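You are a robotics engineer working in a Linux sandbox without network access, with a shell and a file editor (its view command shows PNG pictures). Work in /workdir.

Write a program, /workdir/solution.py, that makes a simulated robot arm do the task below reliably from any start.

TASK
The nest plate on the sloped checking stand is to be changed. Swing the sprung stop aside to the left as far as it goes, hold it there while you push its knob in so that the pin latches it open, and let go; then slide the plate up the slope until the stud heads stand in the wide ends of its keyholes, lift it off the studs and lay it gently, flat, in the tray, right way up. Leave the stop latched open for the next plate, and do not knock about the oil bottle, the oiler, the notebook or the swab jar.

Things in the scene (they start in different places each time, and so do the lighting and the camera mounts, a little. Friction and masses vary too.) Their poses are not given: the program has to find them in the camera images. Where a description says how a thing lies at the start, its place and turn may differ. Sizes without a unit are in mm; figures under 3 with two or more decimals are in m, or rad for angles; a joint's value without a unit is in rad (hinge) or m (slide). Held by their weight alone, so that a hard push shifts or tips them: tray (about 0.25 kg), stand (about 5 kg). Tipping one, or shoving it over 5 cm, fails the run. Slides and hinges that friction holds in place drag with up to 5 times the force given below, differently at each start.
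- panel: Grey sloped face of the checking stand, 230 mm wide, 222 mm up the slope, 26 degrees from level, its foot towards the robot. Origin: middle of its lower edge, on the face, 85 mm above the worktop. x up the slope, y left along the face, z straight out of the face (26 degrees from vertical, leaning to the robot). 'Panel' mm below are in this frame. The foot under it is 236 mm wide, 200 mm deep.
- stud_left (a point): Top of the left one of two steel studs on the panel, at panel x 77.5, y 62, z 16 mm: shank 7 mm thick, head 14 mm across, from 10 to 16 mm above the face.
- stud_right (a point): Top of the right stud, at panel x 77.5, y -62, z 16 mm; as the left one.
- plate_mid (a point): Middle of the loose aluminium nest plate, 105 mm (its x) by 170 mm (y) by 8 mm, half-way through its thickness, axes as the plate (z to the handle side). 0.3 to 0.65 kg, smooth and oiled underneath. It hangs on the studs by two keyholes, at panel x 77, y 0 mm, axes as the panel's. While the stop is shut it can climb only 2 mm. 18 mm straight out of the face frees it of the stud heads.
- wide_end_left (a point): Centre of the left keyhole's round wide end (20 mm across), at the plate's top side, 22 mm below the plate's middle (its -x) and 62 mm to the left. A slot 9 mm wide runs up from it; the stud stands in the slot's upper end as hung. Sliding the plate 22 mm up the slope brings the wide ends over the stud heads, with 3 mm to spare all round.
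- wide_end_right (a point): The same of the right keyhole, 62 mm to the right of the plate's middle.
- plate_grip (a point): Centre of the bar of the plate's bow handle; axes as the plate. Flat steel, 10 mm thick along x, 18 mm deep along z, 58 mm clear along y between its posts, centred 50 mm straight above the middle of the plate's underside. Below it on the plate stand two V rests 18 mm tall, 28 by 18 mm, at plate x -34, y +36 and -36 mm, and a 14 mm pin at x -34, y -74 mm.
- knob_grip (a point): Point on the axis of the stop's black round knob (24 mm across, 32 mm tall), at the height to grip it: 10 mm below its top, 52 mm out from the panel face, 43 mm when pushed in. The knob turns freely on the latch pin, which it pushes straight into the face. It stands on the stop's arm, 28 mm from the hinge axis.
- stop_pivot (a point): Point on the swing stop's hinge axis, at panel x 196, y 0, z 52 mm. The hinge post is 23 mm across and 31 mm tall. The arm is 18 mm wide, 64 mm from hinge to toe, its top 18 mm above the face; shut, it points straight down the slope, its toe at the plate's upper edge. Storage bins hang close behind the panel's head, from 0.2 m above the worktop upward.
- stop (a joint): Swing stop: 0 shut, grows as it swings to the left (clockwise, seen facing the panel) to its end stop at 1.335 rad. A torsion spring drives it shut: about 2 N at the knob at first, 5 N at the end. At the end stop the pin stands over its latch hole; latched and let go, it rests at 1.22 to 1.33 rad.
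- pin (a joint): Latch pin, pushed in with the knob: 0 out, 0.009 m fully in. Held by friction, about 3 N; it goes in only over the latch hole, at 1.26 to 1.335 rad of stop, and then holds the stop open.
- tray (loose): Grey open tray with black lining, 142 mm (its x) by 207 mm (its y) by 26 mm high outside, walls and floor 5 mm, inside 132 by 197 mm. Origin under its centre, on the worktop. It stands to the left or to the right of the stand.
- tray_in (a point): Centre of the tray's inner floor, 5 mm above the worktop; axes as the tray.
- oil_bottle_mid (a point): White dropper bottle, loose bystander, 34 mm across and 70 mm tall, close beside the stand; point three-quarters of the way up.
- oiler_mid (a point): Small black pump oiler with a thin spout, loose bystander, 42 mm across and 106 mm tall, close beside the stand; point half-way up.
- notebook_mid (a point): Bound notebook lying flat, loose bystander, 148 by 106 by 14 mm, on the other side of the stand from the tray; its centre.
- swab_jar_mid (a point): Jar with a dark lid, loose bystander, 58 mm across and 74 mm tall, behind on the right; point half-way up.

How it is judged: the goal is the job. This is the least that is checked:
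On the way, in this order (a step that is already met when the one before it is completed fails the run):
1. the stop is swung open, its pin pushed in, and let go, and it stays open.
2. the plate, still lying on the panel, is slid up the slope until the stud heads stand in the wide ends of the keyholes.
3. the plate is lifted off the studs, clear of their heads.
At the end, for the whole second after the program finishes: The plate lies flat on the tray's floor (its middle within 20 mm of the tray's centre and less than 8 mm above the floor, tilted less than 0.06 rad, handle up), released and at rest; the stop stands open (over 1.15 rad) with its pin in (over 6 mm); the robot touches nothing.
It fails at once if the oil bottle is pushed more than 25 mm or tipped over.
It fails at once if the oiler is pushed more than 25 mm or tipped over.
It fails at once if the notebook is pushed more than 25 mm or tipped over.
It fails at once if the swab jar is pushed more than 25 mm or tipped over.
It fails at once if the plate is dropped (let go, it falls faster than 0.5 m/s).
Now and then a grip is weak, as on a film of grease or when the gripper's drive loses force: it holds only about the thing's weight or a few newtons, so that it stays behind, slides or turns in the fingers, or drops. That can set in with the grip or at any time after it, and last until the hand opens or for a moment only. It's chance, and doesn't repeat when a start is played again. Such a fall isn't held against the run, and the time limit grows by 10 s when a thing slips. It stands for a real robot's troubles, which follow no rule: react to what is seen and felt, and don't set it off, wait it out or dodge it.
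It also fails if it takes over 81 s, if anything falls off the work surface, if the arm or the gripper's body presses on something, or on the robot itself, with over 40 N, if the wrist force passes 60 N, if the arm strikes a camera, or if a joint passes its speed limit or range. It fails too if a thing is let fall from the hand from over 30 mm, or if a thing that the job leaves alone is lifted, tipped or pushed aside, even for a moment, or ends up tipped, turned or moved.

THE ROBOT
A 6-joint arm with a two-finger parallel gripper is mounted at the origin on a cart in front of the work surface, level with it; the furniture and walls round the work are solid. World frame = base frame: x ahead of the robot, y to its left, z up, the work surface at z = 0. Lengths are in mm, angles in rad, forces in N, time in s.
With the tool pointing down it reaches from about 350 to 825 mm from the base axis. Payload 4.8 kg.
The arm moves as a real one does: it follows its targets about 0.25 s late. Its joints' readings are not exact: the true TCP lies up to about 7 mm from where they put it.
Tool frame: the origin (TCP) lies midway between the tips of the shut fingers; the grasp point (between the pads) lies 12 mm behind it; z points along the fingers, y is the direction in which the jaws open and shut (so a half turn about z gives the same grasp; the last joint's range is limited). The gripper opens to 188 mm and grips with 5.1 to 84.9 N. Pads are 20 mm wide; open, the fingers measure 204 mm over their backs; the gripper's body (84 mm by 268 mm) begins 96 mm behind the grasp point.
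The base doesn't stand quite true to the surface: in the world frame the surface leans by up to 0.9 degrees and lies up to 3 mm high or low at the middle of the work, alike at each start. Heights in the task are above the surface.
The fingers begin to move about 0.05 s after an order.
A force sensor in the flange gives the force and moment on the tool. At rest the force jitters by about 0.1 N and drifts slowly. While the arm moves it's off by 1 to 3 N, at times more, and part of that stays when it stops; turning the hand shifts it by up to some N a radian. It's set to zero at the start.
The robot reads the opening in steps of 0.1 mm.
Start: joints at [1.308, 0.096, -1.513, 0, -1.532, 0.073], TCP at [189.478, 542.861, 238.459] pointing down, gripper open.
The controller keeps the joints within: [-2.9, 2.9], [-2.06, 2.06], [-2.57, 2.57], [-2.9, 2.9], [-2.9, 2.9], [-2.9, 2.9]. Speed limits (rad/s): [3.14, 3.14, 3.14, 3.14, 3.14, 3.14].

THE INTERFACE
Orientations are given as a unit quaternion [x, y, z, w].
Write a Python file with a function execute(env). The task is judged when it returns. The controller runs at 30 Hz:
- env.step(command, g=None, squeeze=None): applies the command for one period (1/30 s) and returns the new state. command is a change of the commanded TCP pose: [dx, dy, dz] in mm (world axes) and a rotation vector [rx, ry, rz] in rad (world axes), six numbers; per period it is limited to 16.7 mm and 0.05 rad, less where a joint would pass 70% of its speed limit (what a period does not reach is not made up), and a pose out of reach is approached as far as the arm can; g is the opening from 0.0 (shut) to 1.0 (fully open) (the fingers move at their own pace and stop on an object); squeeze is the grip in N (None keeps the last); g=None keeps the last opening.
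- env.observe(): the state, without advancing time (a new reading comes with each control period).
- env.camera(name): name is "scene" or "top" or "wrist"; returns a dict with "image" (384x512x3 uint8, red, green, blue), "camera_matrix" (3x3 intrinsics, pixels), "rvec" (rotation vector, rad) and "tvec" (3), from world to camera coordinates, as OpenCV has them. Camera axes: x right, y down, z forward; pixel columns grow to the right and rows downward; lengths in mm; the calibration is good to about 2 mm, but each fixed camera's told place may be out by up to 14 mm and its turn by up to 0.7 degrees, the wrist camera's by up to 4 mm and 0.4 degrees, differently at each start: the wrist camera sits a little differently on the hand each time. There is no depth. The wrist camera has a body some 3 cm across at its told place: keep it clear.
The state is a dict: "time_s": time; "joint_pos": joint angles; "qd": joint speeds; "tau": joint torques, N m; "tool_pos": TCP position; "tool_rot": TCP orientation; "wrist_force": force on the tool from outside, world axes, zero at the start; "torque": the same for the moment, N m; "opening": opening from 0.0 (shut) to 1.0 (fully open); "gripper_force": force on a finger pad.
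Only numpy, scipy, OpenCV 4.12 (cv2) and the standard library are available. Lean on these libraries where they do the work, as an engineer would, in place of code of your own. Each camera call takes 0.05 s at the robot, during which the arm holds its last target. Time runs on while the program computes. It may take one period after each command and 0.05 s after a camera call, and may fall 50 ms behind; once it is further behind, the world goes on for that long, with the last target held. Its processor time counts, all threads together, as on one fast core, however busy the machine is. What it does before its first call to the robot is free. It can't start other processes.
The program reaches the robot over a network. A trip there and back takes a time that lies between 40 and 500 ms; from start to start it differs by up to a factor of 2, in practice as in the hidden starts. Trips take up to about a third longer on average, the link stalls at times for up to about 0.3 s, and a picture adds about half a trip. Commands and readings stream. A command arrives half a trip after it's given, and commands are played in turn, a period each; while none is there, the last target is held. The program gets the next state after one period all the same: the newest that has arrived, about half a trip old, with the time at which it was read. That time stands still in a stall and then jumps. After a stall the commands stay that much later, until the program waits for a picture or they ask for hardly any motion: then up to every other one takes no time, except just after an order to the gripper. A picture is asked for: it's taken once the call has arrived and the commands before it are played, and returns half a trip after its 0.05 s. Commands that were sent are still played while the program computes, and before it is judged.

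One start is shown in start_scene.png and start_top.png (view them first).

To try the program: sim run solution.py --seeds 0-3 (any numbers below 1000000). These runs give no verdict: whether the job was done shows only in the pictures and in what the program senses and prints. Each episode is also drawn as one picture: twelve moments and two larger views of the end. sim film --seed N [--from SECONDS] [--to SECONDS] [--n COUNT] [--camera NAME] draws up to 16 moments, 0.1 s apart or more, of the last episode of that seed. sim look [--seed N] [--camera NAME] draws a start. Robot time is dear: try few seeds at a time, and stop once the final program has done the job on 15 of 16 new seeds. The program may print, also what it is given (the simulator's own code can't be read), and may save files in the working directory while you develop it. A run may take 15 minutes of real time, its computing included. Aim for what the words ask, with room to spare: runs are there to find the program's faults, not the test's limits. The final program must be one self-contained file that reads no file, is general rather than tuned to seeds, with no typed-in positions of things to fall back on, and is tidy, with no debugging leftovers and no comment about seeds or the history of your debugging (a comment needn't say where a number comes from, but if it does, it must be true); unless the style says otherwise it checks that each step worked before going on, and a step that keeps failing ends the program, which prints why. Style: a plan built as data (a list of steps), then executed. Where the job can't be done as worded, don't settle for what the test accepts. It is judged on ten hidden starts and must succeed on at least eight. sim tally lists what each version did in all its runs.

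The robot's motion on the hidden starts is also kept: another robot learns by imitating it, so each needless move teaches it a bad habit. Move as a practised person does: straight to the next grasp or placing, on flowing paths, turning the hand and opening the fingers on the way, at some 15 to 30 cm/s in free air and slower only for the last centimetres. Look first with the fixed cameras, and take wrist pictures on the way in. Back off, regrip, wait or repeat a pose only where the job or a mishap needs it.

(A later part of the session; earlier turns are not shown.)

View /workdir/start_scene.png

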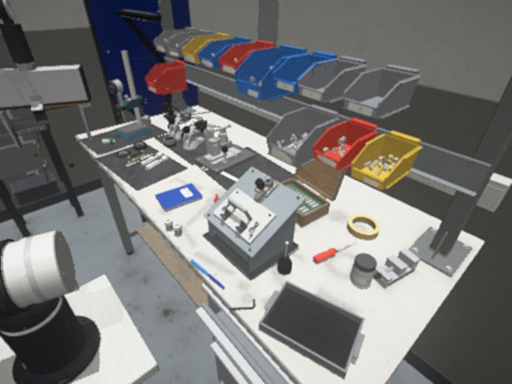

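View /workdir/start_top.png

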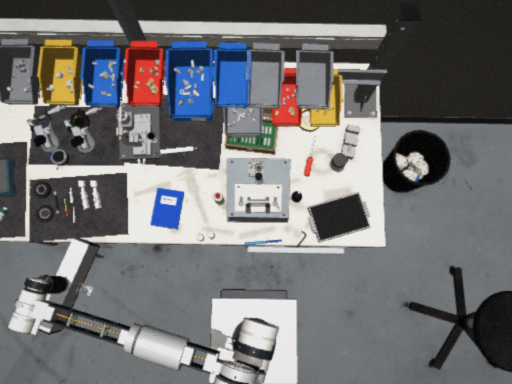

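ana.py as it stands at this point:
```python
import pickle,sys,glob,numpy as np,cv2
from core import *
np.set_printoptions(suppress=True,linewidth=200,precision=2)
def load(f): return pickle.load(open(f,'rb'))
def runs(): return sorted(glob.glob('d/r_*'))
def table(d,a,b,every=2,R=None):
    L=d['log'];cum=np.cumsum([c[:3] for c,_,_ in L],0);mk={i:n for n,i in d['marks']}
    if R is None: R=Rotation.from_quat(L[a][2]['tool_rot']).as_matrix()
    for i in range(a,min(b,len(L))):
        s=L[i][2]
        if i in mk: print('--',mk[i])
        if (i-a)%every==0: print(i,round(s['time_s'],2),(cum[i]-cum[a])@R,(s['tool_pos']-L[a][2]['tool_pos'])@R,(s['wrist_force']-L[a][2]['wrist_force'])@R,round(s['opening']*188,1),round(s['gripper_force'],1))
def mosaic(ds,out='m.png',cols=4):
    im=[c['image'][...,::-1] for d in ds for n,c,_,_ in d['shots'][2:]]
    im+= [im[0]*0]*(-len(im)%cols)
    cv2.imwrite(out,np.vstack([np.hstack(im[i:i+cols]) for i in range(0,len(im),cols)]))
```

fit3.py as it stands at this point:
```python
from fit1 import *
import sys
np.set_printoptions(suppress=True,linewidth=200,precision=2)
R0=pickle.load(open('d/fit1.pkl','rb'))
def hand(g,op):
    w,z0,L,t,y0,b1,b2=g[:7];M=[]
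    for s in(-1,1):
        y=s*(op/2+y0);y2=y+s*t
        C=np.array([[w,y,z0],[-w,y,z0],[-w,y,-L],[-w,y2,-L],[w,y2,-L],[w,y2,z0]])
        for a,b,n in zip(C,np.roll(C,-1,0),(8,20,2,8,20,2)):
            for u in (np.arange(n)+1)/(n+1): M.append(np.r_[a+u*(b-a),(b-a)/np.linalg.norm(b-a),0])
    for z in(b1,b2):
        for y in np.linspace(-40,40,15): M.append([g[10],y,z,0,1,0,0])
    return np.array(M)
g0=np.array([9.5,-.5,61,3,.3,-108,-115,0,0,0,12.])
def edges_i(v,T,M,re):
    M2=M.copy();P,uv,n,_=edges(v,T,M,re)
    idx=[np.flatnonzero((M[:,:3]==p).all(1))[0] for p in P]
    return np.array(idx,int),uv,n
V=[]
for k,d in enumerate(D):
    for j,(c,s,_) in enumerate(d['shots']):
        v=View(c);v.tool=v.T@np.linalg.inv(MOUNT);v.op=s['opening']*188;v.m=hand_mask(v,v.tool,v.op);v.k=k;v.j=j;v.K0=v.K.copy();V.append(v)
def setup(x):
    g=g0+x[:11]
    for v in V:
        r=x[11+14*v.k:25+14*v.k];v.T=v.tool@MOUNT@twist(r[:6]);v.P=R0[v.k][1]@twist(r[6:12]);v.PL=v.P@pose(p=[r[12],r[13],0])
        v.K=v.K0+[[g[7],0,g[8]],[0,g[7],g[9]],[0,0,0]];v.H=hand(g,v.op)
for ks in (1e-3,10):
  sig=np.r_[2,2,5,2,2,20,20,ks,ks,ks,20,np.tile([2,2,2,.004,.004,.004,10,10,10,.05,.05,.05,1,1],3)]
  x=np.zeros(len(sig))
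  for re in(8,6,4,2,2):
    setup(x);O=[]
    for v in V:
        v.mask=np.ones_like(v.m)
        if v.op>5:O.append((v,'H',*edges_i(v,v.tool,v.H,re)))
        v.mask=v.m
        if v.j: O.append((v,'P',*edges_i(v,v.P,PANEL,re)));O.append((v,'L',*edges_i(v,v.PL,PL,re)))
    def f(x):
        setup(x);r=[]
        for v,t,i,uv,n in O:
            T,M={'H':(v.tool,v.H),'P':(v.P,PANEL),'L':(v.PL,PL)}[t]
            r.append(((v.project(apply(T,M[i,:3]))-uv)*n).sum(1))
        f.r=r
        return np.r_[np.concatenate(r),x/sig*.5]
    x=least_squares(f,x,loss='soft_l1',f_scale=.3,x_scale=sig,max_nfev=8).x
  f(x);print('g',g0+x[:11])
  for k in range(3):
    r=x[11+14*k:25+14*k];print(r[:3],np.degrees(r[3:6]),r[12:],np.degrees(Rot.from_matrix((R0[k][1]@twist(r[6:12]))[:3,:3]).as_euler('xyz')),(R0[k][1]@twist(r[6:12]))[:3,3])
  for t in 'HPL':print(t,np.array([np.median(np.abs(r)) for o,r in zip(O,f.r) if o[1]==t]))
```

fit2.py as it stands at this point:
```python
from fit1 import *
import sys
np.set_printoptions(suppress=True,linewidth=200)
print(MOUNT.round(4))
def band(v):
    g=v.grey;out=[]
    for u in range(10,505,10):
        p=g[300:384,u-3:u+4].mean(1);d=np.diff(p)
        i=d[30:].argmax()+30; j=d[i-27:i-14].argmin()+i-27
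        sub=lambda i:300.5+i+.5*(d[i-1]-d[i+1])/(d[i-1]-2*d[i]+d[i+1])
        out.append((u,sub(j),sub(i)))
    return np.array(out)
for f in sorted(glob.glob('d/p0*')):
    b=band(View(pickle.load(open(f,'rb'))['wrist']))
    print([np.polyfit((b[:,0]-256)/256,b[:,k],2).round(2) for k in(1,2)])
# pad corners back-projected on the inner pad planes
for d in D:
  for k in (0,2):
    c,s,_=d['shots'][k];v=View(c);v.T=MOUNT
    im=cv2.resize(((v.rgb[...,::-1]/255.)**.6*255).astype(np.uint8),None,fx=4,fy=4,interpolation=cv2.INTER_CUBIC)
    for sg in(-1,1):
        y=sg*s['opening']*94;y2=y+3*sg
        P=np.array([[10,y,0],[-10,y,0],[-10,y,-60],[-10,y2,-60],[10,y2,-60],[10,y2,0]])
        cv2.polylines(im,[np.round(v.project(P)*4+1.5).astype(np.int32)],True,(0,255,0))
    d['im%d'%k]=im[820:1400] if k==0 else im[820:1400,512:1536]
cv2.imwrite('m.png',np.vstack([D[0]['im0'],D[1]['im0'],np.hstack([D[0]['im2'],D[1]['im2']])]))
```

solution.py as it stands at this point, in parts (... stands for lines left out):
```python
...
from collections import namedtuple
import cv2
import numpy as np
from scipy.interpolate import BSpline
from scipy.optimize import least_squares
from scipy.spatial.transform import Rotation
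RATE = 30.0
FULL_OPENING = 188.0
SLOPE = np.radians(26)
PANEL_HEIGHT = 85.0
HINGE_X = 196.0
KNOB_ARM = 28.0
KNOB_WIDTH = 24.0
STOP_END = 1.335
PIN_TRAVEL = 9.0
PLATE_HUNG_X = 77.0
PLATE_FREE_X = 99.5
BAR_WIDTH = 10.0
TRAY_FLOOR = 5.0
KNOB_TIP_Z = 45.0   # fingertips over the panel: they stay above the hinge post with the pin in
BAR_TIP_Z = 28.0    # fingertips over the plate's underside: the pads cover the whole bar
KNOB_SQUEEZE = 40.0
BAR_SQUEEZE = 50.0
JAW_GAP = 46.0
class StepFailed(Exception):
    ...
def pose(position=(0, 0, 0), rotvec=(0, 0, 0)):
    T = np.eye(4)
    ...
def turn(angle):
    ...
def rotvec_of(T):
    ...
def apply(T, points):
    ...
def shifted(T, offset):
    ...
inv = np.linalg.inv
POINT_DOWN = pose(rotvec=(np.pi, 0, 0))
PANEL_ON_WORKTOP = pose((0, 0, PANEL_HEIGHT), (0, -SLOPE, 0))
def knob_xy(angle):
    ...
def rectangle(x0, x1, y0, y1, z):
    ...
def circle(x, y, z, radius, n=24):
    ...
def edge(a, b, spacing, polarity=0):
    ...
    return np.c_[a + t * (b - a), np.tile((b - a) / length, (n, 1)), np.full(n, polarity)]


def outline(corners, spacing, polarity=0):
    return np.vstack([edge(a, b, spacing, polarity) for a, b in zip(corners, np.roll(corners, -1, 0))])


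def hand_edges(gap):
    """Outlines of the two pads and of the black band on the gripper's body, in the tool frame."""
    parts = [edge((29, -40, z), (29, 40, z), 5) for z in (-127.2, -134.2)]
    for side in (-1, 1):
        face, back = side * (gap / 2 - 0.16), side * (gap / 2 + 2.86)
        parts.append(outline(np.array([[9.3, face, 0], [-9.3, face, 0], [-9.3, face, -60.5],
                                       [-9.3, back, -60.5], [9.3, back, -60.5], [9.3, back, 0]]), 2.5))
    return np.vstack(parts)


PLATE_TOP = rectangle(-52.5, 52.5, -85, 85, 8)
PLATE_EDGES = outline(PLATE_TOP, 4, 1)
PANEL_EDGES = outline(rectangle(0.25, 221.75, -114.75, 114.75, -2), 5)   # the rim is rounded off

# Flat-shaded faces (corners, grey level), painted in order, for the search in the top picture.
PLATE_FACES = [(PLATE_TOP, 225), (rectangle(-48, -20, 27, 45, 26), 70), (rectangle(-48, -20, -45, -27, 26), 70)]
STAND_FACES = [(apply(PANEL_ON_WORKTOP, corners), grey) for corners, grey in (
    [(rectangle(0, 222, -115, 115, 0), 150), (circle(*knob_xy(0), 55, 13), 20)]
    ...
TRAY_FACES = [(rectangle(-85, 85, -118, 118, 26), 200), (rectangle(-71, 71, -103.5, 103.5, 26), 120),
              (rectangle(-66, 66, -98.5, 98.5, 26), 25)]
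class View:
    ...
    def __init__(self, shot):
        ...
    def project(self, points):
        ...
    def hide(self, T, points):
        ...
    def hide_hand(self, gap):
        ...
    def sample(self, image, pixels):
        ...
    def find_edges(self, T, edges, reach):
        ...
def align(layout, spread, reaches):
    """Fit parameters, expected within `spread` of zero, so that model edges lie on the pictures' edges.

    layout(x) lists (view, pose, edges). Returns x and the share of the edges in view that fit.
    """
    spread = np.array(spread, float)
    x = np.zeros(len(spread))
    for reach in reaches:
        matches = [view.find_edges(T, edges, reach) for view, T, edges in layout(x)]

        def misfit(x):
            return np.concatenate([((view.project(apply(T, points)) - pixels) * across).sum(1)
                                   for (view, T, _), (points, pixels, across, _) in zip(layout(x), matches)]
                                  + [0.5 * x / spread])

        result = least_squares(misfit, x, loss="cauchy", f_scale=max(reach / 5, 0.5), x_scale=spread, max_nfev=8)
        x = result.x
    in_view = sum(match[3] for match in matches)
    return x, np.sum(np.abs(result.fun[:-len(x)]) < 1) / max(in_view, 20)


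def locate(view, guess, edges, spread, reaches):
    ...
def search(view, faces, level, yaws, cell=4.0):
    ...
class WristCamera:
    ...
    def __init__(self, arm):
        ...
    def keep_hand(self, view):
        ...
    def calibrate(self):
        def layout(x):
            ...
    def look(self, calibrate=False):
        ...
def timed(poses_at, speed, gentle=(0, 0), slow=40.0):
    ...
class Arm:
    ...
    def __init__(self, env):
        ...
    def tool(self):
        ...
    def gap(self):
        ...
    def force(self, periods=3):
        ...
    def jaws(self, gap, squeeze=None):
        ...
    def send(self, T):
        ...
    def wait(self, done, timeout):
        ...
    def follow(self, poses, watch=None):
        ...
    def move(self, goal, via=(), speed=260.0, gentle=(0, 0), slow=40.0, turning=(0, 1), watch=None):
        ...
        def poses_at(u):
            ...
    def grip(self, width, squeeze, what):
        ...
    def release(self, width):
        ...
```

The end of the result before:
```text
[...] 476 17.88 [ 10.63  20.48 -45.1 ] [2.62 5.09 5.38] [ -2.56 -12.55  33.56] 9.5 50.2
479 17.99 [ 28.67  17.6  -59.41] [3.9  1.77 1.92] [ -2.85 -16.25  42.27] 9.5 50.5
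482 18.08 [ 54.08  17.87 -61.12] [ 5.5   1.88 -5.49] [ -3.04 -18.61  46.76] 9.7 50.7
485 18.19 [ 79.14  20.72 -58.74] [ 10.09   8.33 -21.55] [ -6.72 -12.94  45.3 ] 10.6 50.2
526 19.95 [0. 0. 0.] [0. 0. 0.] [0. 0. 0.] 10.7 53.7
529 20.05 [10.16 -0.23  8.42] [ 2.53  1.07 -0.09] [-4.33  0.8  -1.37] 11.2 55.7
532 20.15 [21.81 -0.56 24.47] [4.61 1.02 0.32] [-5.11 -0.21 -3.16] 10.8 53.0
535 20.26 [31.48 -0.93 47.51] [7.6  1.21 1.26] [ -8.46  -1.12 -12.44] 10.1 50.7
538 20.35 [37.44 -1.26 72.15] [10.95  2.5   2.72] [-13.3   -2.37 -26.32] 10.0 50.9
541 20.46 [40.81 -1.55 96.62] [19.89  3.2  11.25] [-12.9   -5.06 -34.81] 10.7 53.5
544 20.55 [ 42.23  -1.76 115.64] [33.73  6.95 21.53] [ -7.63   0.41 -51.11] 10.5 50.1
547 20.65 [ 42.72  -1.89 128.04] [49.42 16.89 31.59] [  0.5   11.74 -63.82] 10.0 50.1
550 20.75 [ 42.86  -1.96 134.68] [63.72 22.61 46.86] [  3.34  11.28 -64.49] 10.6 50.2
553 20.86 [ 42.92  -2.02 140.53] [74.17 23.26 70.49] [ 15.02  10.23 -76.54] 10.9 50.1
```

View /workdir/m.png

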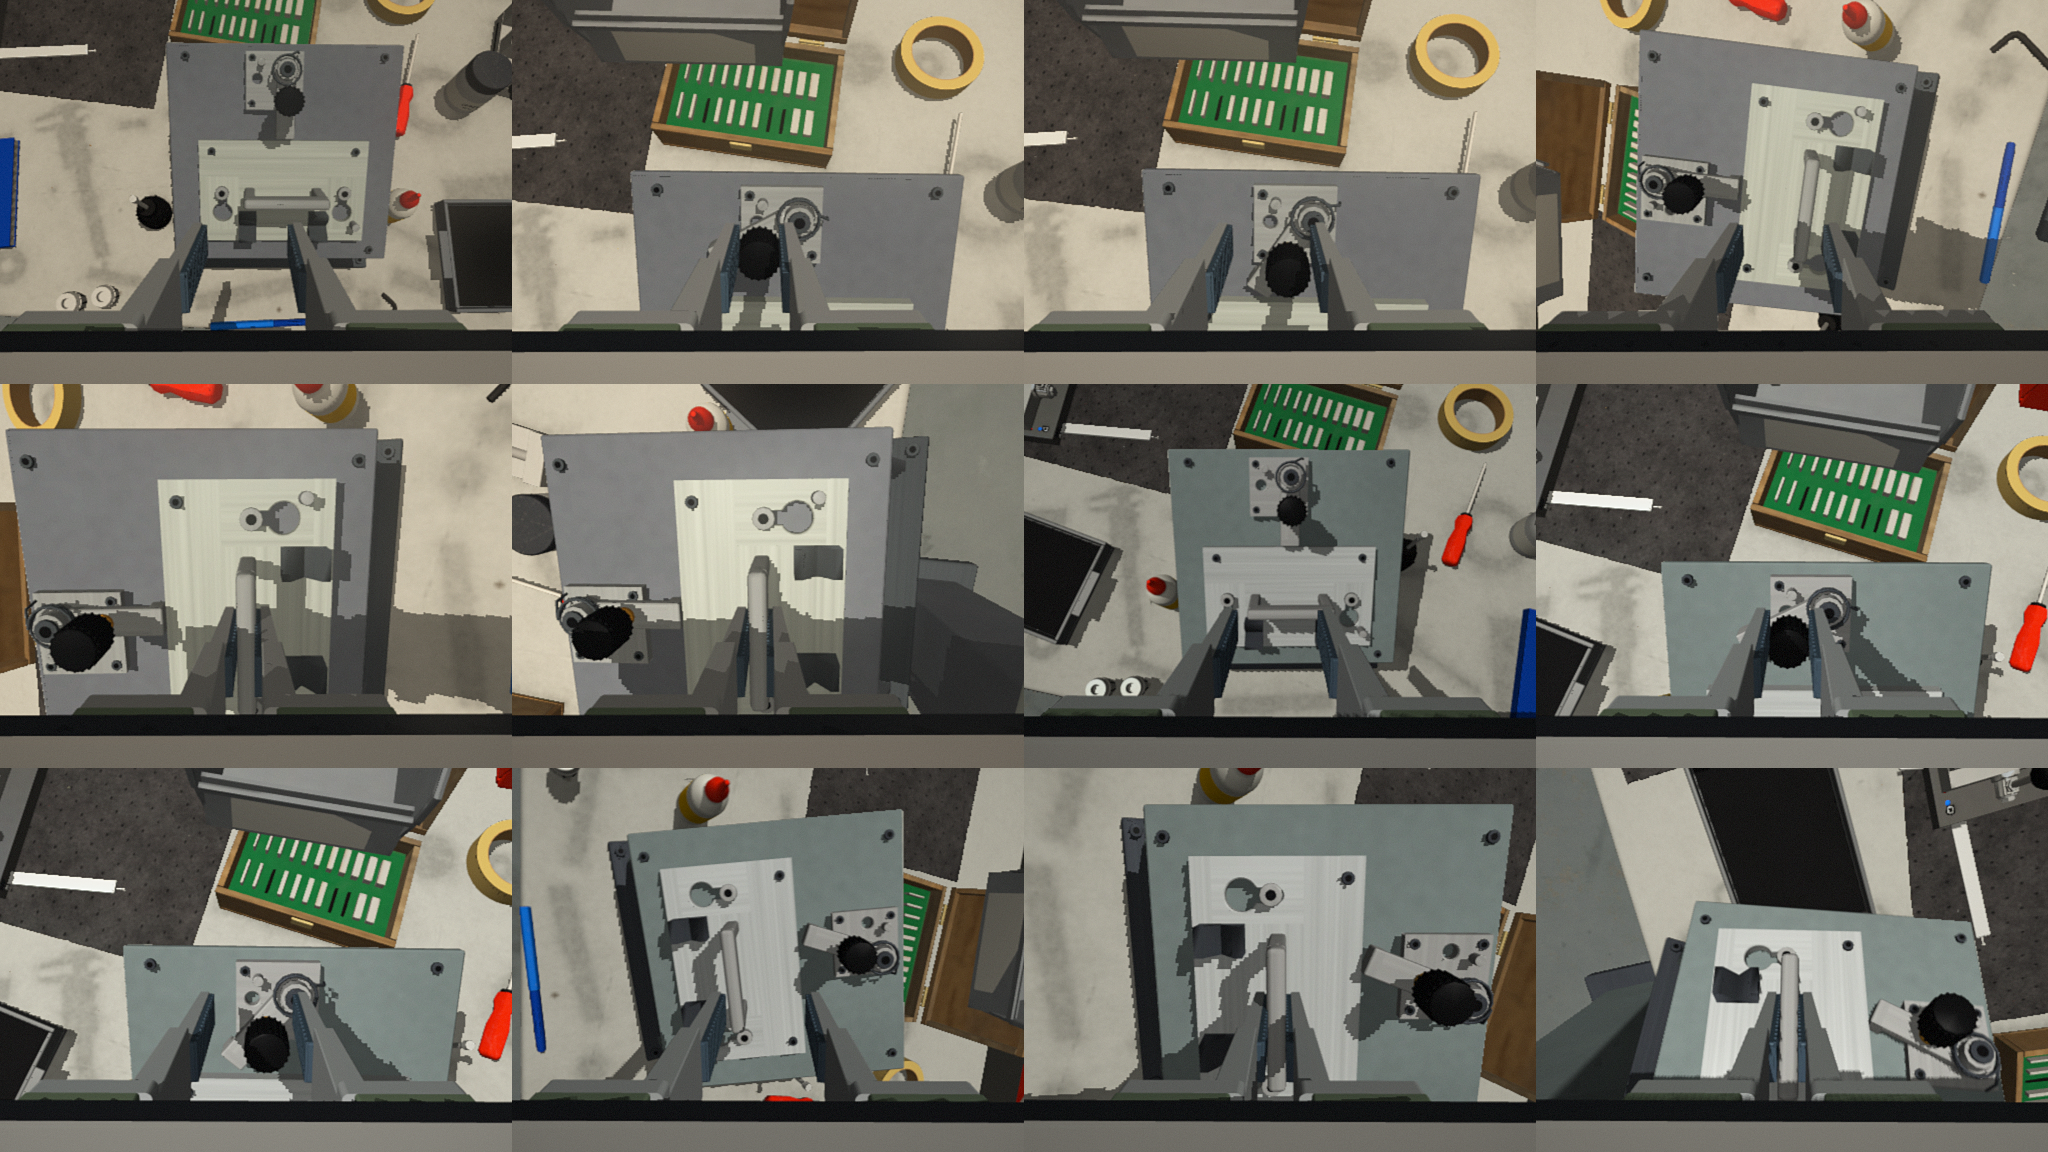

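```bash
cd /workdir; cat > t1.py <<'E'
from ana import *
np.set_printoptions(precision=4)
d=load(runs()[0]);s0=d['s0'];W=[(c,s) for n,c,s,_ in d['shots'] if n=='wrist']
told=inv(pose(s0['tool_pos'],Rotation.from_quat(s0['tool_rot']).as_rotvec()))@View(W[0][0]).camera
hv=[]
for c,s in W[:2]:
    v=View(c);v.camera=np.eye(4);hv.append((v,hand_edges(s['opening']*188)))
lay=lambda x:[(v,inv(told@pose(x[:3],x[3:])),e) for v,e in hv]
for re in[(12,),(12,8,4,2),(8,5,2,2)]: 
    x,q=align(lay,[2,2,2,.003,.003,.003],re);print(x,q)
ims=[]
for x in (np.zeros(6),x):
  for v,T,e in lay(x):
    im=cv2.resize(((v.rgb[...,::-1]/255.)**.6*255).astype(np.uint8),None,fx=3,fy=3)
    for p in v.project(apply(T,e[:,:3])): cv2.circle(im,tuple((p*3+1).round().astype(int)),1,(0,255,0))
    ims.append(im[620:1120])
cv2.imwrite('m.png',np.vstack(ims))
E
python3 t1.py
cat > kin.py <<'E'
from ana import *
S=[s for f in runs() for _,_,s in load(f)['log']]
q=np.array([s['joint_pos'] for s in S]);p=np.array([s['tool_pos'] for s in S]);R=Rotation.from_quat([s['tool_rot'] for s in S])
def fk(q,g,sg):
    T=pose((0,0,g[0]))@turn(q[0])@pose((g[1],g[2],0),(0,sg[0]*q[1],0))@pose((0,0,g[3]),(0,sg[1]*q[2],0))@pose((g[4],0,0))@turn(sg[2]*q[3])@pose((0,0,g[5]),(0,sg[3]*q[4],0))@pose((0,g[6],g[7]))@turn(sg[4]*q[5]+sg[5])
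    return T
import itertools
best=min(((np.mean([(Rotation.from_matrix(fk(q[i],np.zeros(8),sg)[:3,:3])*R[i].inv()).magnitude() for i in range(0,len(q),60)]),sg) for sg in itertools.product(*[(1,-1)]*5,(0,np.pi))));print(best)
sg=best[1];r=least_squares(lambda g:np.concatenate([fk(q[i],g,sg)[:3,3]-p[i] for i in range(0,len(q),10)]),np.ones(8)*100);print(r.x,np.abs(r.fun).max())
E
python3 kin.py
```

View /workdir/m.png

```text
[ 1.7963  1.5174 -0.8712  0.0085  0.0012  0.0034] 0.5
[ 2.044   2.4515 -0.3     0.0172  0.0009  0.0033] 0.79375
[ 2.1383  1.9943 -0.8006  0.0141  0.0003  0.0031] 0.79375
(np.float64(1.4234176816284327e-16), (1, -1, 1, -1, 1, 3.141592653589793))
[243.89   0.    10.76 386.3    0.   536.71 -52.65 369.17] 5.377387424232438e-11
```

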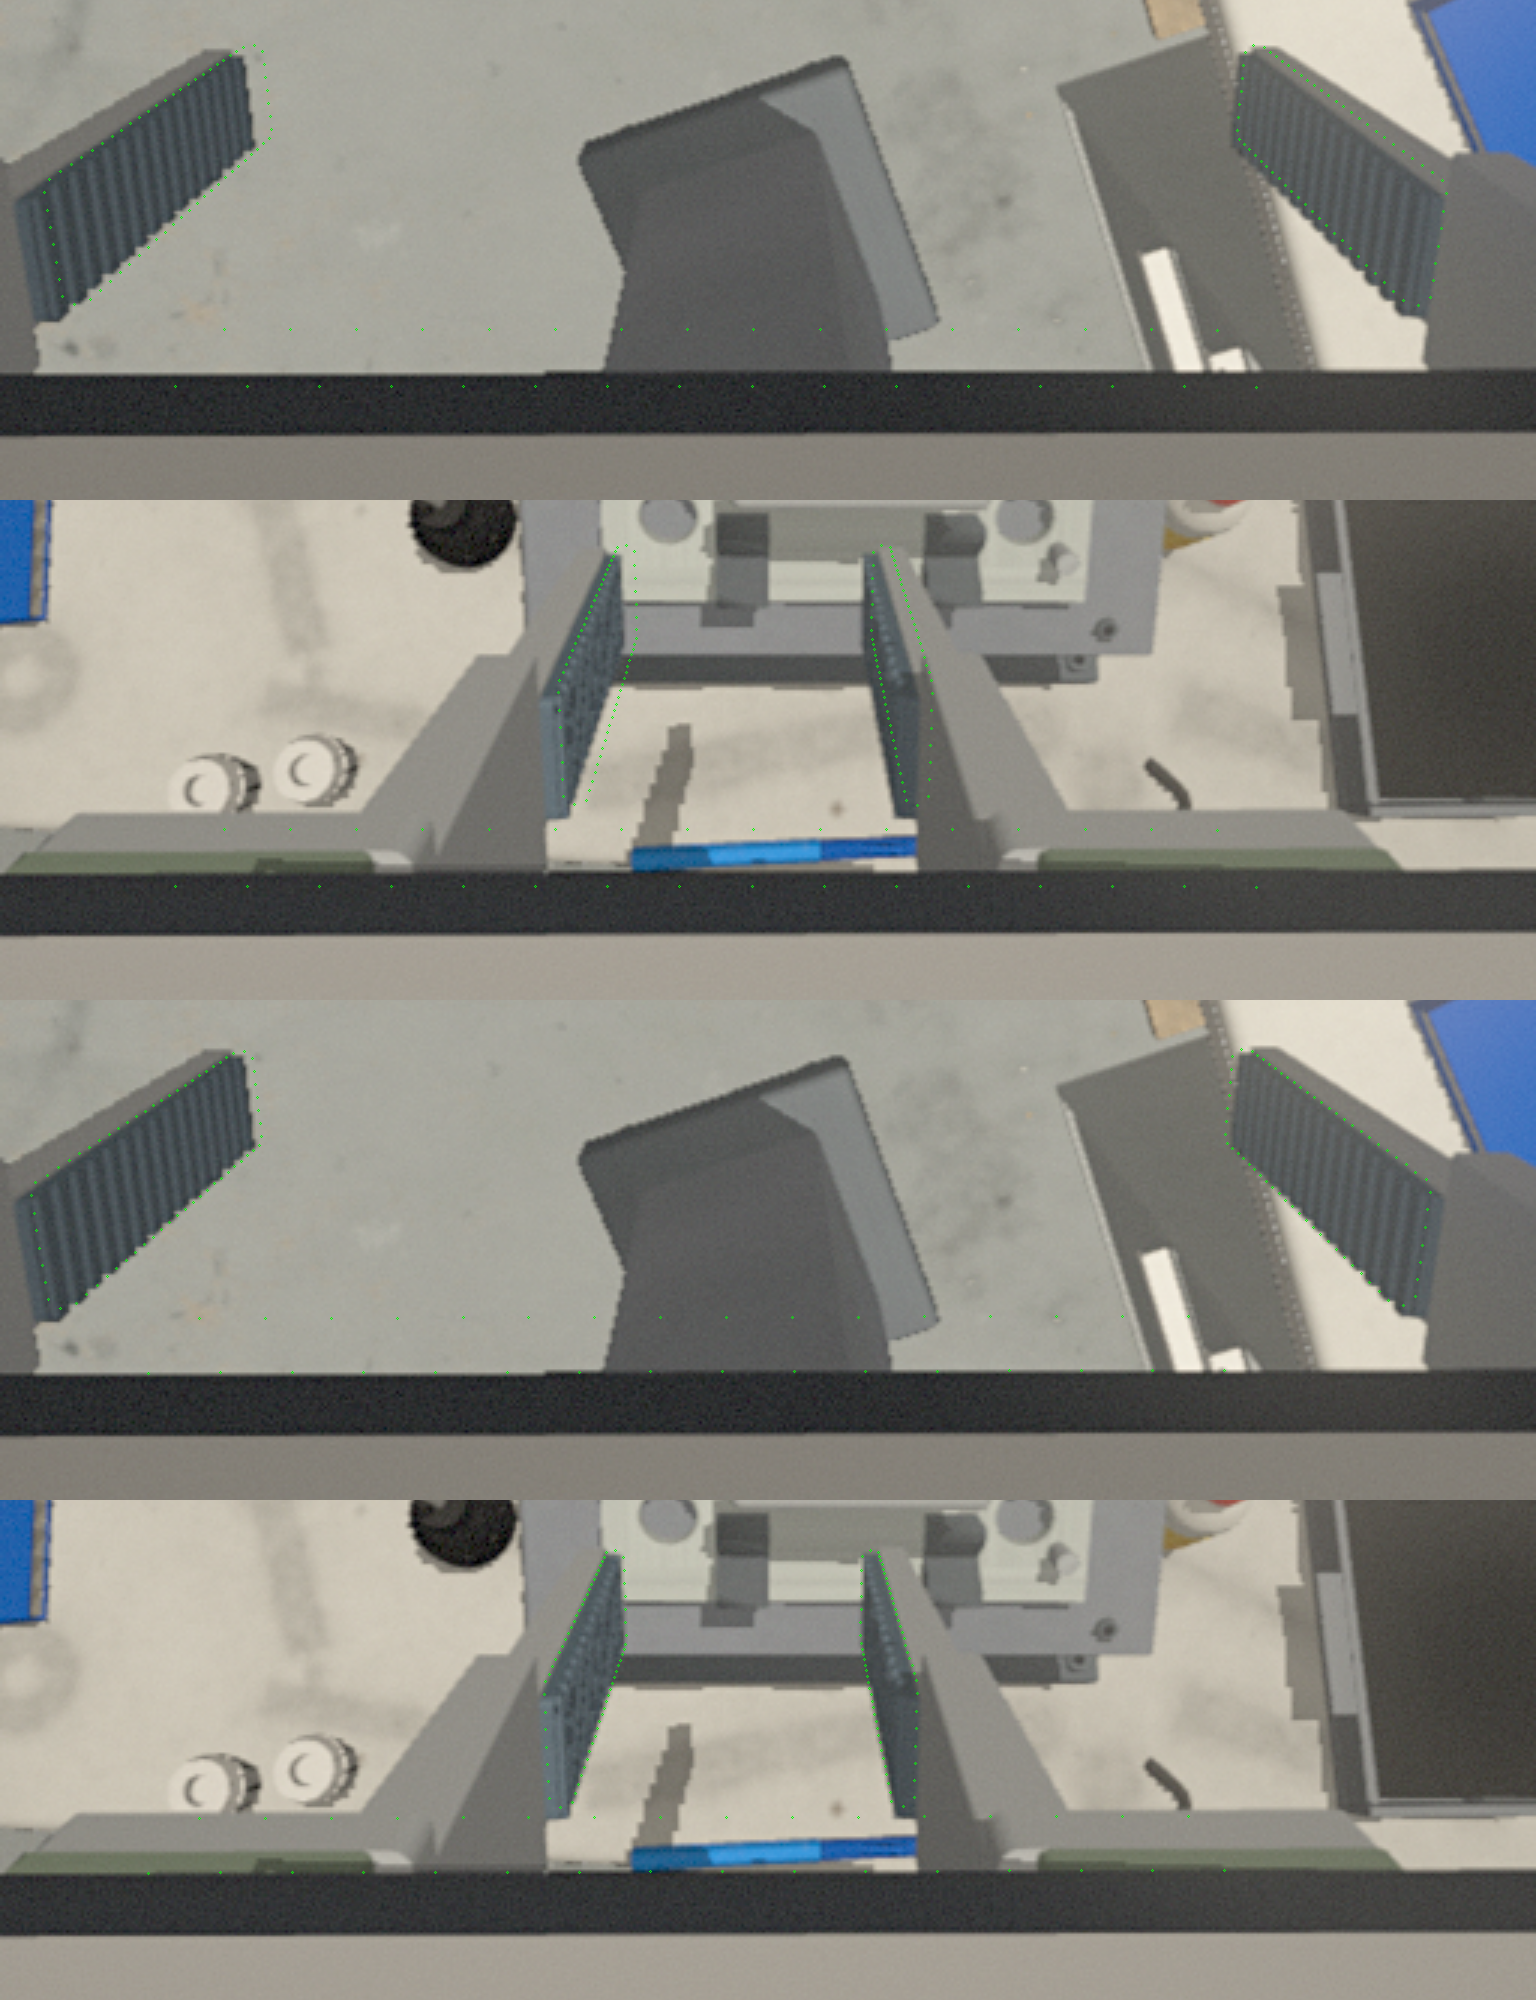

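```bash
cd /workdir; for s in $(seq 20 43); do sim look --seed $s --camera wrist; done | sed 's/picture: //' > d/wlooks.txt
cat > fit7.py <<'E'
from ana import *
np.set_printoptions(precision=3)
D=[load(f) for f in sorted(glob.glob('d/p1*'))]
c0,s0,_=D[0]['shots'][0]
told=inv(pose(s0['tool_pos'],Rotation.from_quat(s0['tool_rot']).as_rotvec()))@View(c0).camera
def hand(g,gap):
    w,L,f,b,bx,z1,z2=g
    parts=[edge((bx,-25,z1),(bx,25,z1),2.5,0),edge((bx,-25,z2),(bx,25,z2),2.5,0)]
    for s in(-1,1):
        C=np.array([[w,s*(gap/2+f),0],[-w,s*(gap/2+f),0],[-w,s*(gap/2+f),-L],[-w,s*(gap/2+b),-L],[w,s*(gap/2+b),-L],[w,s*(gap/2+b),0]])
        for a,c,n in zip(C,np.roll(C,-1,0),(7,24,1,7,24,1)):
            u=(np.arange(n)+.5)/n;parts.append(np.c_[a+u[:,None]*(c-a),np.tile((c-a)/np.linalg.norm(c-a),(n,1)),0*u])
    return np.vstack(parts)
G=[]
for d in D: G.append([(c,s['opening']*188) for c,s,_ in d['shots'][:6]])
for f in open('d/wlooks.txt').read().split(): G.append([(dict(c0,image=cv2.imread(f)[...,::-1].copy()),188)])
V=[]
for k,g in enumerate(G):
    for c,gap in g:
        v=View(c);v.camera=np.eye(4);V.append((k,v,gap))
R0=load('d/fit1.pkl');SV=[]
ALL=np.vstack([PANEL_EDGES,outline(PLATE_TOP+(77,0,0),4,1)])
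for k,d in enumerate(D):
    for c,s,_ in d['shots'][1:]:
        v=View(c);v.tool=v.camera@inv(told);v.hide_hand(s['opening']*188);v.camera=np.eye(4);SV.append((k,v))
N=len(G);g0=np.array([9.3,60.5,-.16,2.86,29,-132.6,-139.5])
sig=np.r_[1,2,1,1,20,20,20,np.tile([1.7,1.7,1.7,.003,.003,.003],N),np.tile([9,9,9,.05,.05,.05],3)]
def lay(x):
    g=g0+x[:7];E=[inv(told@pose(e[:3],e[3:])) for e in x[7:7+6*N].reshape(-1,6)];P=[R0[k][1]@pose((0,0,2))@pose(e[:3],e[3:]) for k,e in enumerate(x[7+6*N:].reshape(-1,6))]
    H={gap:hand(g,gap) for gap in set(a[2] for a in V)}
    return [(v,E[k],H[gap],k) for k,v,gap in V]+[(v,E[k]@inv(v.tool)@P[k],ALL,k) for k,v in SV]
from scipy.sparse import lil_matrix
x=np.zeros(len(sig))
for re in(10,6,3,2,2):
    O=[]
    for v,T,e,k in lay(x):
        p,uv,n,_=v.find_edges(T,e,re);O.append((np.array([np.flatnonzero((e[:,:3]==a).all(1))[0] for a in p]),uv,n,k))
    def f(x):
        f.r=[((v.project(apply(T,e[i,:3]))-uv)*n).sum(1) for (v,T,e,k),(i,uv,n,_) in zip(lay(x),O)]
        r=np.concatenate(f.r);s=max(re/5,.4)
        return np.r_[np.sign(r)*s*np.sqrt(np.log1p((r/s)**2)),x/sig*1.0]
    S=lil_matrix((len(f(x)),len(x)));a=0
    for i,_,_,k in O:
        S[a:a+len(i),:7]=1;S[a:a+len(i),7+6*k:13+6*k]=1
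        if k<3:S[a:a+len(i),7+6*N+6*k:13+6*N+6*k]=1
        a+=len(i)
    for j in range(len(x)):S[a+j,j]=1
    from scipy.optimize._numdiff import approx_derivative
    x=least_squares(f,x,jac=lambda x:approx_derivative(f,x,method='2-point',abs_step=sig*1e-4,sparsity=S.tocsr()).toarray(),x_scale=sig,max_nfev=12).x
f(x);print(g0+x[:7]);E=x[7:7+6*N].reshape(-1,6)*[1,1,1,57.3,57.3,57.3];print(E,E.mean(0),E.std(0));print(np.array([np.median(np.abs(r)) for r in f.r]))
for k,e in enumerate(x[7+6*N:].reshape(-1,6)):
    P=R0[k][1]@pose((0,0,2))@pose(e[:3],e[3:]);print(P[:3,3],np.degrees(Rotation.from_matrix(P[:3,:3]).as_euler('xyz')),(P@inv(PANEL_ON_WORKTOP))[:3,2])
E
OMP_NUM_THREADS=1 python3 fit7.py
cat > stiff.py <<'E'
from ana import *
g=[243.89,0,10.76,386.3,0,536.71,-52.65,369.17];sg=(1,-1,1,-1,1,np.pi)
def fk(q):
    return pose((0,0,g[0]))@turn(q[0])@pose((g[1],g[2],0),(0,sg[0]*q[1],0))@pose((0,0,g[3]),(0,sg[1]*q[2],0))@turn(sg[2]*q[3])@pose((0,0,g[5]),(0,sg[3]*q[4],0))@pose((0,g[6],g[7]))@turn(sg[4]*q[5]+sg[5])
def jac(q):
    T=fk(q);return np.array([np.r_[(fk(q+e)[:3,3]-T[:3,3]),rotvec_of(fk(q+e)@inv(T))] for e in np.eye(6)*1e-6]).T/1e-6
def cmds(d):
    T=fk(np.array([1.308,.096,-1.513,0,-1.532,.073]));out=[]
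    for c,_,_ in d['log']:
        T=T.copy();T[:3,3]+=c[:3];T[:3,:3]=pose(rotvec=c[3:])[:3,:3]@T[:3,:3];out.append(T)
    return out
if __name__=='__main__':
  for f in runs():
    d=load(f);C=cmds(d);m=dict(d['marks']);L=d['log']
    for base,idx in((m['grip']+6,[m['swing']+3,m['back']+12,m['rel']]),(m['grip2']+6,[m['slide']+3,m['lift']+3])):
      for i in [base]+idx:
        s=L[i][2];q=s['joint_pos'];J=jac(q);T=fk(q);Cc=C[i-10] if i!=base else C[i]
        dq=np.linalg.solve(J,np.r_[T[:3,3]-Cc[:3,3],rotvec_of(T@inv(Cc))])
        print(i,'dq mrad',dq*1e3,'dtau',s['tau']-L[base][2]['tau'],'JtF',J[:3].T@(s['wrist_force']-L[base][2]['wrist_force'])/1e3)
E
python3 stiff.py
```

```text
[   9.256   57.175   -0.171    2.808   66.266 -184.927 -186.442]
[[-1.289  0.157  3.432 -0.048  0.228  0.157]
 [ 1.838 -0.748  1.583  0.063  0.113  0.215]
 [-1.154 -1.452  0.166  0.071 -0.043 -0.096]
 [-0.048  0.194  3.409  0.027 -0.062  0.255]
 [-0.78   0.141  3.18  -0.483 -0.046  0.068]
 [-0.921 -0.906  0.801 -0.138 -0.058  0.212]
 [-0.837 -0.     3.742  0.215 -0.048 -0.04 ]
 [ 2.106 -0.216  3.757 -1.212  0.135  0.181]
 [ 1.872 -0.595  1.986  0.168  0.108  0.278]
 [ 0.664 -1.204  0.952  0.408 -0.019 -0.04 ]
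 [-2.084 -0.864  2.804 -0.506 -0.229  0.189]
 [ 0.962 -0.699  3.03  -1.012  0.01  -0.005]
 [-0.908 -0.806  2.015  0.283  0.052  0.359]
 [ 0.113 -1.195  0.313 -0.052 -0.069  0.234]
 [-2.092  0.091  4.939 -0.595 -0.301  0.009]
 [ 0.052 -0.088  3.009 -0.249  0.064 -0.094]
 [-0.088  0.21   4.779 -1.133 -0.055 -0.065]
 [ 0.966 -0.746  1.72   0.353 -0.084  0.029]
 [-0.94  -1.227 -0.263  0.013  0.038  0.343]
 [-1.441 -1.358  1.759 -0.865 -0.059  0.207]
 [ 0.336 -1.048  0.113 -0.401 -0.045 -0.048]
 [-0.564 -0.725  1.858  0.208 -0.088  0.045]
 [-1.641 -0.776  3.046 -0.821 -0.113  0.225]
 [ 1.153 -0.891  2.218 -0.252  0.148  0.018]
 [-0.688  0.858  4.832 -0.271 -0.     0.014]
 [ 0.401 -0.398  2.194 -0.189  0.097  0.092]
 [-0.063 -0.023  4.828 -0.959 -0.116 -0.041]] [-0.188 -0.53   2.452 -0.273 -0.016  0.1  ] [1.146 0.578 1.492 0.466 0.112 0.136]
[0.196 0.243 0.208 0.243 0.16  0.228 0.241 0.141 0.159 0.169 0.074 0.138 0.39  0.291 0.296 0.212 0.22  0.318 0.23  0.329 0.155 0.429 0.409 0.248 0.24  0.198 0.326 0.202 0.239 0.348 0.227 0.425 0.204
 0.341 0.293 0.24  0.233 0.289 0.189 0.29  0.177 0.336 0.239 0.163 0.18  0.189 0.178 0.187 0.244 0.259 0.246 0.417 0.171 0.124 0.319 0.291 0.284 0.297 0.148 0.168]
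[439.306  15.74   86.672] [  0.255 -24.97    5.699] [ 0.018 -0.002  1.   ]
[442.599 -34.107  85.823] [  0.376 -25.235   3.539] [ 0.014 -0.005  1.   ]
[453.955  -3.468  86.136] [  0.67  -25.375  12.234] [ 0.013 -0.008  1.   ]
146 dq mrad [-0.04 -1.15  1.44 -0.09 -2.29 -0.15] dtau [0. 0. 0. 0. 0. 0.] JtF [0. 0. 0. 0. 0. 0.]
163 dq mrad [-0.01  0.13  1.95  1.68 -1.36  1.14] dtau [-0.66  3.05 -3.38 -1.3   0.71 -0.08] JtF [ 1.89 -3.22  2.16  0.87 -0.63  0.  ]
256 dq mrad [-3.82  3.19 -2.01  2.48 -0.98 -1.3 ] dtau [ 7.54 -5.87  1.25 -2.05  0.29  0.09] JtF [ 0.49 -1.38 -1.58  0.35 -2.43  0.  ]
317 dq mrad [-3.82 -3.    4.43 -1.15 -2.15  0.21] dtau [ 7.8   9.16 -6.55 -0.94  1.24  0.11] JtF [ -0.11 -12.16   9.48  -0.77  -0.65   0.  ]
417 dq mrad [-1.16 -1.5   0.31  1.59 -1.7  -2.01] dtau [0. 0. 0. 0. 0. 0.] JtF [0. 0. 0. 0. 0. 0.]
435 dq mrad [-1.78  0.27 -1.41  1.34 -3.57 -4.13] dtau [0.56 0.42 2.74 0.02 2.   0.19] JtF [ 0.11 -0.06 -1.94  0.22 -1.94  0.  ]
462 dq mrad [ -3.2    1.3  -12.52   1.59  -3.97  -4.19] dtau [ 0.32 -3.78 18.95 -0.09  1.56  0.21] JtF [-0.02  2.87 -6.58  0.48 -3.55  0.  ]
143 dq mrad [-0.37 -1.01  3.7  -0.15 -2.17 -0.28] dtau [0. 0. 0. 0. 0. 0.] JtF [0. 0. 0. 0. 0. 0.]
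160 dq mrad [ 3.57 -0.66  3.83  1.84 -1.4   1.52] dtau [-3.73  3.87 -3.66 -0.98  0.5   0.05] JtF [ 0.63 -3.38  2.4   0.24 -0.48  0.  ]
253 dq mrad [-1.69  0.36 -1.05  3.02 -4.43  2.49] dtau [-0.77 -0.24  5.15 -1.47  0.87  0.07] JtF [-0.29 -6.19  1.35 -0.27 -3.39  0.  ]
314 dq mrad [ -2.86  -9.81   4.26   2.61 -12.92   2.57] dtau [ 1.   12.46 -2.19 -1.37  4.28  0.04] JtF [ -0.02 -14.45   7.89  -0.47  -3.67   0.  ]
414 dq mrad [-0.29 -1.77 -0.08 -1.05 -1.21  0.82] dtau [0. 0. 0. 0. 0. 0.] JtF [0. 0. 0. 0. 0. 0.]
432 dq mrad [-0.83 -0.33 -1.11 -1.23 -1.12 -2.16] dtau [0.39 1.11 1.66 0.07 1.04 0.37] JtF [-0.47 -0.65 -0.75 -0.29 -1.33  0.  ]
459 dq mrad [ -5.78   0.5  -12.89  -0.98  -5.73  -3.37] dtau [ 1.22 -2.23 18.76 -1.08  2.02  0.5 ] JtF [-1.35  2.32 -7.83 -0.73 -5.13  0.  ]
```

```bash
cd /workdir; python3 - <<'E'
s=open('fit7.py').read()
s=s.replace("(7,24,1,7,24,1)","(7,24,2,0,24,1)").replace("s*(gap/2+f),0]","s*(gap/2+f),-2.2]").replace("s*(gap/2+b),0]","s*(gap/2+b),-2.2]")
s=s.replace("g0=np.array([9.3,60.5,-.16,2.86,29,-132.6,-139.5])","g0=np.array([9.3,62.7,-.16,2.86,29,-132.6,-139.5])")
s=s.replace("    for s in(-1,1):\n        C","    if NOBAND: parts=[]\n    for s in(-1,1):\n        C").replace("np.set_printoptions(precision=3)","np.set_printoptions(precision=3);NOBAND=True")
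s+='''
def band(v):
    p=v.grey[300:384,200:312].mean(1);d=np.diff(p);i=d[30:].argmax()+30; j=d[i-27:i-14].argmin()+i-27
    sub=lambda i:300.5+i+.5*(d[i-1]-d[i+1])/(d[i-1]-2*d[i]+d[i+1]);return sub(j),sub(i)
B=np.array([band([v for kk,v,_ in V if kk==k][0]) for k in range(N)]);Es=x[7:7+6*N].reshape(-1,6)
for bx in (10,15,20,25,29,35,42,50):
  out=[]
  for c in(0,1):
    r=least_squares(lambda z:np.array([V[0][1].project(apply(inv(told@pose(e[:3],e[3:])),[bx,4,z[0]]))[1] for e in Es])-B[:,c],[-130]);out+=[r.x[0],r.fun.std()]
  print(bx,np.array(out))
print(B.std(0))
'''
open('fit8.py','w').write(s)
E
OMP_NUM_THREADS=1 python3 fit8.py
```

```text
[   9.215   62.901   -0.166    2.899   29.    -132.6   -139.5  ]
[[-1.261  0.507  1.686 -0.06   0.224  0.168]
 [ 1.921 -0.755  0.211 -0.006  0.103  0.249]
 [-1.042 -2.    -1.281 -0.111 -0.065 -0.055]
 [-0.749  0.772  1.448  0.071  0.041  0.141]
 [-0.877  1.875  1.483 -0.049 -0.062  0.005]
 [-1.231 -0.108 -1.306 -0.039 -0.015  0.168]
 [-0.561 -0.04   1.76   0.044 -0.005  0.112]
 [ 1.24   3.307  2.499 -0.134  0.02  -0.237]
 [ 1.667 -0.813 -0.089 -0.044  0.137  0.252]
 [ 0.425 -2.098  0.282  0.08   0.043 -0.047]
 [-2.796  1.355 -1.117 -0.076 -0.148  0.029]
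 [ 0.845  2.739 -0.723 -0.171  0.024 -0.017]
 [-1.147 -1.518  1.282  0.015  0.062  0.296]
 [-0.489 -0.83  -1.791 -0.085  0.032  0.133]
 [-3.103  2.61   1.012 -0.062 -0.188 -0.191]
 [ 0.147  0.878  1.865 -0.02   0.021 -0.129]
 [-0.419  4.268  0.62  -0.14  -0.009 -0.137]
 [ 0.646 -1.385 -0.192  0.01  -0.027 -0.008]
 [ 0.254  1.053 -0.669  0.026 -0.031 -0.242]
 [-1.812  1.664 -1.374 -0.123 -0.018  0.15 ]
 [ 0.197  0.384 -2.468 -0.141  0.    -0.039]
 [-1.128 -1.146  0.695  0.001 -0.023 -0.063]
 [-2.109  2.213  0.466 -0.025 -0.034  0.16 ]
 [ 1.668  0.94  -2.822 -0.042  0.148  0.179]
 [-0.617  2.236  3.261  0.053 -0.06  -0.05 ]
 [ 0.652  0.358  0.154 -0.102  0.053  0.118]
 [-0.559  3.222  1.565 -0.127 -0.051 -0.125]] [-0.379  0.729  0.239 -0.047  0.006  0.03 ] [1.269 1.692 1.493 0.069 0.083 0.15 ]
[0.197 0.173 0.143 0.164 0.087 0.201 0.147 0.118 0.138 0.151 0.079 0.133 0.456 0.115 0.172 0.111 0.126 0.158 0.106 0.179 0.138 0.294 0.232 0.225 0.139 0.122 0.124 0.121 0.181 0.137 0.166 0.158 0.161
 0.488 0.15  0.23  0.152 0.111 0.155 0.147 0.138 0.155 0.244 0.159 0.181 0.188 0.175 0.181 0.212 0.222 0.278 0.408 0.183 0.133 0.223 0.195 0.237 0.273 0.151 0.163]
[438.52   15.67   88.319] [  0.278 -24.96    5.687] [ 0.018 -0.003  1.   ]
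[441.868 -34.067  87.2  ] [  0.437 -25.187   3.5  ] [ 0.015 -0.006  1.   ]
[453.314  -3.572  87.276] [  0.699 -25.419  12.187] [ 0.012 -0.009  1.   ]
10 [-102.671    2.686 -112.454    2.634]
15 [-110.237    2.367 -119.274    2.319]
20 [-117.801    2.051 -126.093    2.034]
25 [-125.364    1.802 -132.91     1.875]
29 [-131.414    1.75  -138.363    1.949]
35 [-140.485    2.15  -146.54     2.571]
42 [-151.062    3.522 -156.074    4.177]
50 [-163.135    6.556 -166.954    7.539]
[7.918 8.274]
```

```bash
cd /workdir; python3 - <<'E'
s=open('core.py').read()
a=s.index('def hand_edges');b=s.index('PLATE_TOP =')
s=s[:a]+'''def pad_edges(gap):
    """Outlines of the two dark finger pads as the wrist camera sees them, in the tool frame."""
    half, tip, root = 9.2, -2.2, -62.9
    parts = []
    for side in (-1, 1):
        face, back = side * (gap / 2 - 0.2), side * (gap / 2 + 2.9)
        corners = [(half, back, root), (half, back, tip), (half, face, tip),
                   (-half, face, tip), (-half, face, root), (-half, back, root)]
        parts += [edge(a, b, 1.4 if a[2] == b[2] else 2.5, side) for a, b in zip(corners, corners[1:])]
    return np.vstack(parts)


'''+s[b:]
s=s.replace('hand_edges(','pad_edges(')
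s=s.replace('''            return np.concatenate([((view.project(apply(T, points)) - pixels) * across).sum(1)
                                   for (view, T, _), (points, pixels, across, _) in zip(layout(x), matches)]
                                  + [0.5 * x / spread])

        result = least_squares(misfit, x, loss="cauchy", f_scale=max(reach / 5, 0.5), x_scale=spread, max_nfev=8)
        x = result.x
''','''            return np.concatenate([((view.project(apply(T, points)) - pixels) * across).sum(1)
                                   for (view, T, _), (points, pixels, across, _) in zip(layout(x), matches)])

        for _ in range(2):
            weights = 1 / np.hypot(1, misfit(x) / max(reach / 4, 0.5))
            x = least_squares(lambda x: np.r_[weights * misfit(x), x / spread], x,
                              method="lm", x_scale=spread, xtol=1e-2, ftol=1e-2).x
''').replace("np.abs(result.fun[:-len(x)]) < 1","np.abs(misfit(x)) < 1")
open('core.py','w').write(s)
E
cat > t1.py <<'E'
from ana import *
import time
np.set_printoptions(precision=2)
D=[load(f) for f in sorted(glob.glob('d/p1*'))]
c0,s0,_=D[0]['shots'][0]
told=inv(pose(s0['tool_pos'],Rotation.from_quat(s0['tool_rot']).as_rotvec()))@View(c0).camera
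G=[[(c,s['opening']*188) for c,s,_ in d['shots'][:2]] for d in D]
G+=[[(c,s['opening']*188) for n,c,s,_ in load(f)['shots'] if n=='wrist'][:2] for f in runs()]
G+=[[(dict(c0,image=cv2.imread(f)[...,::-1].copy()),188)] for f in open('d/wlooks.txt').read().split()]
for g in G:
    hv=[]
    for c,gap in g:
        v=View(c);v.camera=np.eye(4);hv.append((v,pad_edges(gap)))
    t=time.time();x,q=align(lambda x:[(v,inv(told@pose(x[:3],x[3:])),e) for v,e in hv],[2,2,2,.003,.003,.003],(12,8,4,2));print(x*[1,1,1,57,57,57],round(q,2),round(time.time()-t,3))
E
python3 t1.py
```

```text
[ 0.18  0.57  1.18 -0.01  0.1  -0.06] 0.23 0.031
[ 0.64 -1.61  4.11  0.08  0.14  0.34] 0.29 0.028
[ 0.72 -2.1   0.09  0.04  0.03  0.04] 0.4 0.031
[ 0.36 -1.44  4.02  0.09  0.18  0.24] 0.35 0.026
[ 0.23 -0.65 -0.96  0.02 -0.12 -0.02] 0.27 0.022
[ 0.52 -0.39  0.98  0.03  0.04  0.02] 0.32 0.014
[-0.37  0.53  0.84  0.02  0.08  0.31] 0.58 0.014
[-0.07 -0.05 -1.93 -0.01  0.02  0.02] 0.43 0.014
[ 0.29 -0.25  2.74  0.02 -0.07 -0.26] 0.47 0.015
[ 1.49  1.73  3.24 -0.03  0.06 -0.09] 0.59 0.015
[ 0.75 -0.3   4.18 -0.02  0.13  0.14] 0.57 0.015
[ 1.15 -0.61  0.46 -0.    0.15  0.29] 0.32 0.014
[-1.43  0.98  0.61 -0.02  0.01  0.1 ] 0.53 0.014
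[ 0.71  0.93  1.4  -0.06 -0.02 -0.13] 0.44 0.015
[ 0.37 -1.23  0.45  0.05  0.08  0.11] 0.45 0.014
[ 0.97 -1.33  0.65  0.04  0.09  0.11] 0.4 0.014
[-0.96  1.25  1.88 -0.02 -0.13 -0.32] 0.28 0.016
[ 0.98 -0.25  1.14  0.05  0.11  0.2 ] 0.62 0.013
[ 0.75  2.63  1.93 -0.06  0.17  0.46] 0.58 0.015
[ 0.37 -0.18  2.47 -0.01  0.04  0.16] 0.45 0.012
[-0.47 -1.11 -1.78  0.04 -0.04 -0.24] 0.42 0.014
[-0.79  1.55 -1.84 -0.04  0.01 -0.  ] 0.48 0.014
[ 0.26 -1.31 -0.97 -0.01 -0.02 -0.09] 0.61 0.014
[ 0.32 -1.2  -0.54  0.04  0.   -0.11] 0.48 0.014
[-1.06  0.36 -0.42 -0.02  0.03  0.29] 0.45 0.014
[ 0.26 -0.46  2.97  0.    0.04  0.2 ] 0.52 0.013
[ 0.44  1.95  2.99 -0.01  0.01 -0.14] 0.43 0.015
[ 0.76 -1.19  1.95  0.03  0.03  0.07] 0.47 0.014
[ 0.59  0.67  0.59 -0.02 -0.03 -0.16] 0.24 0.014
```

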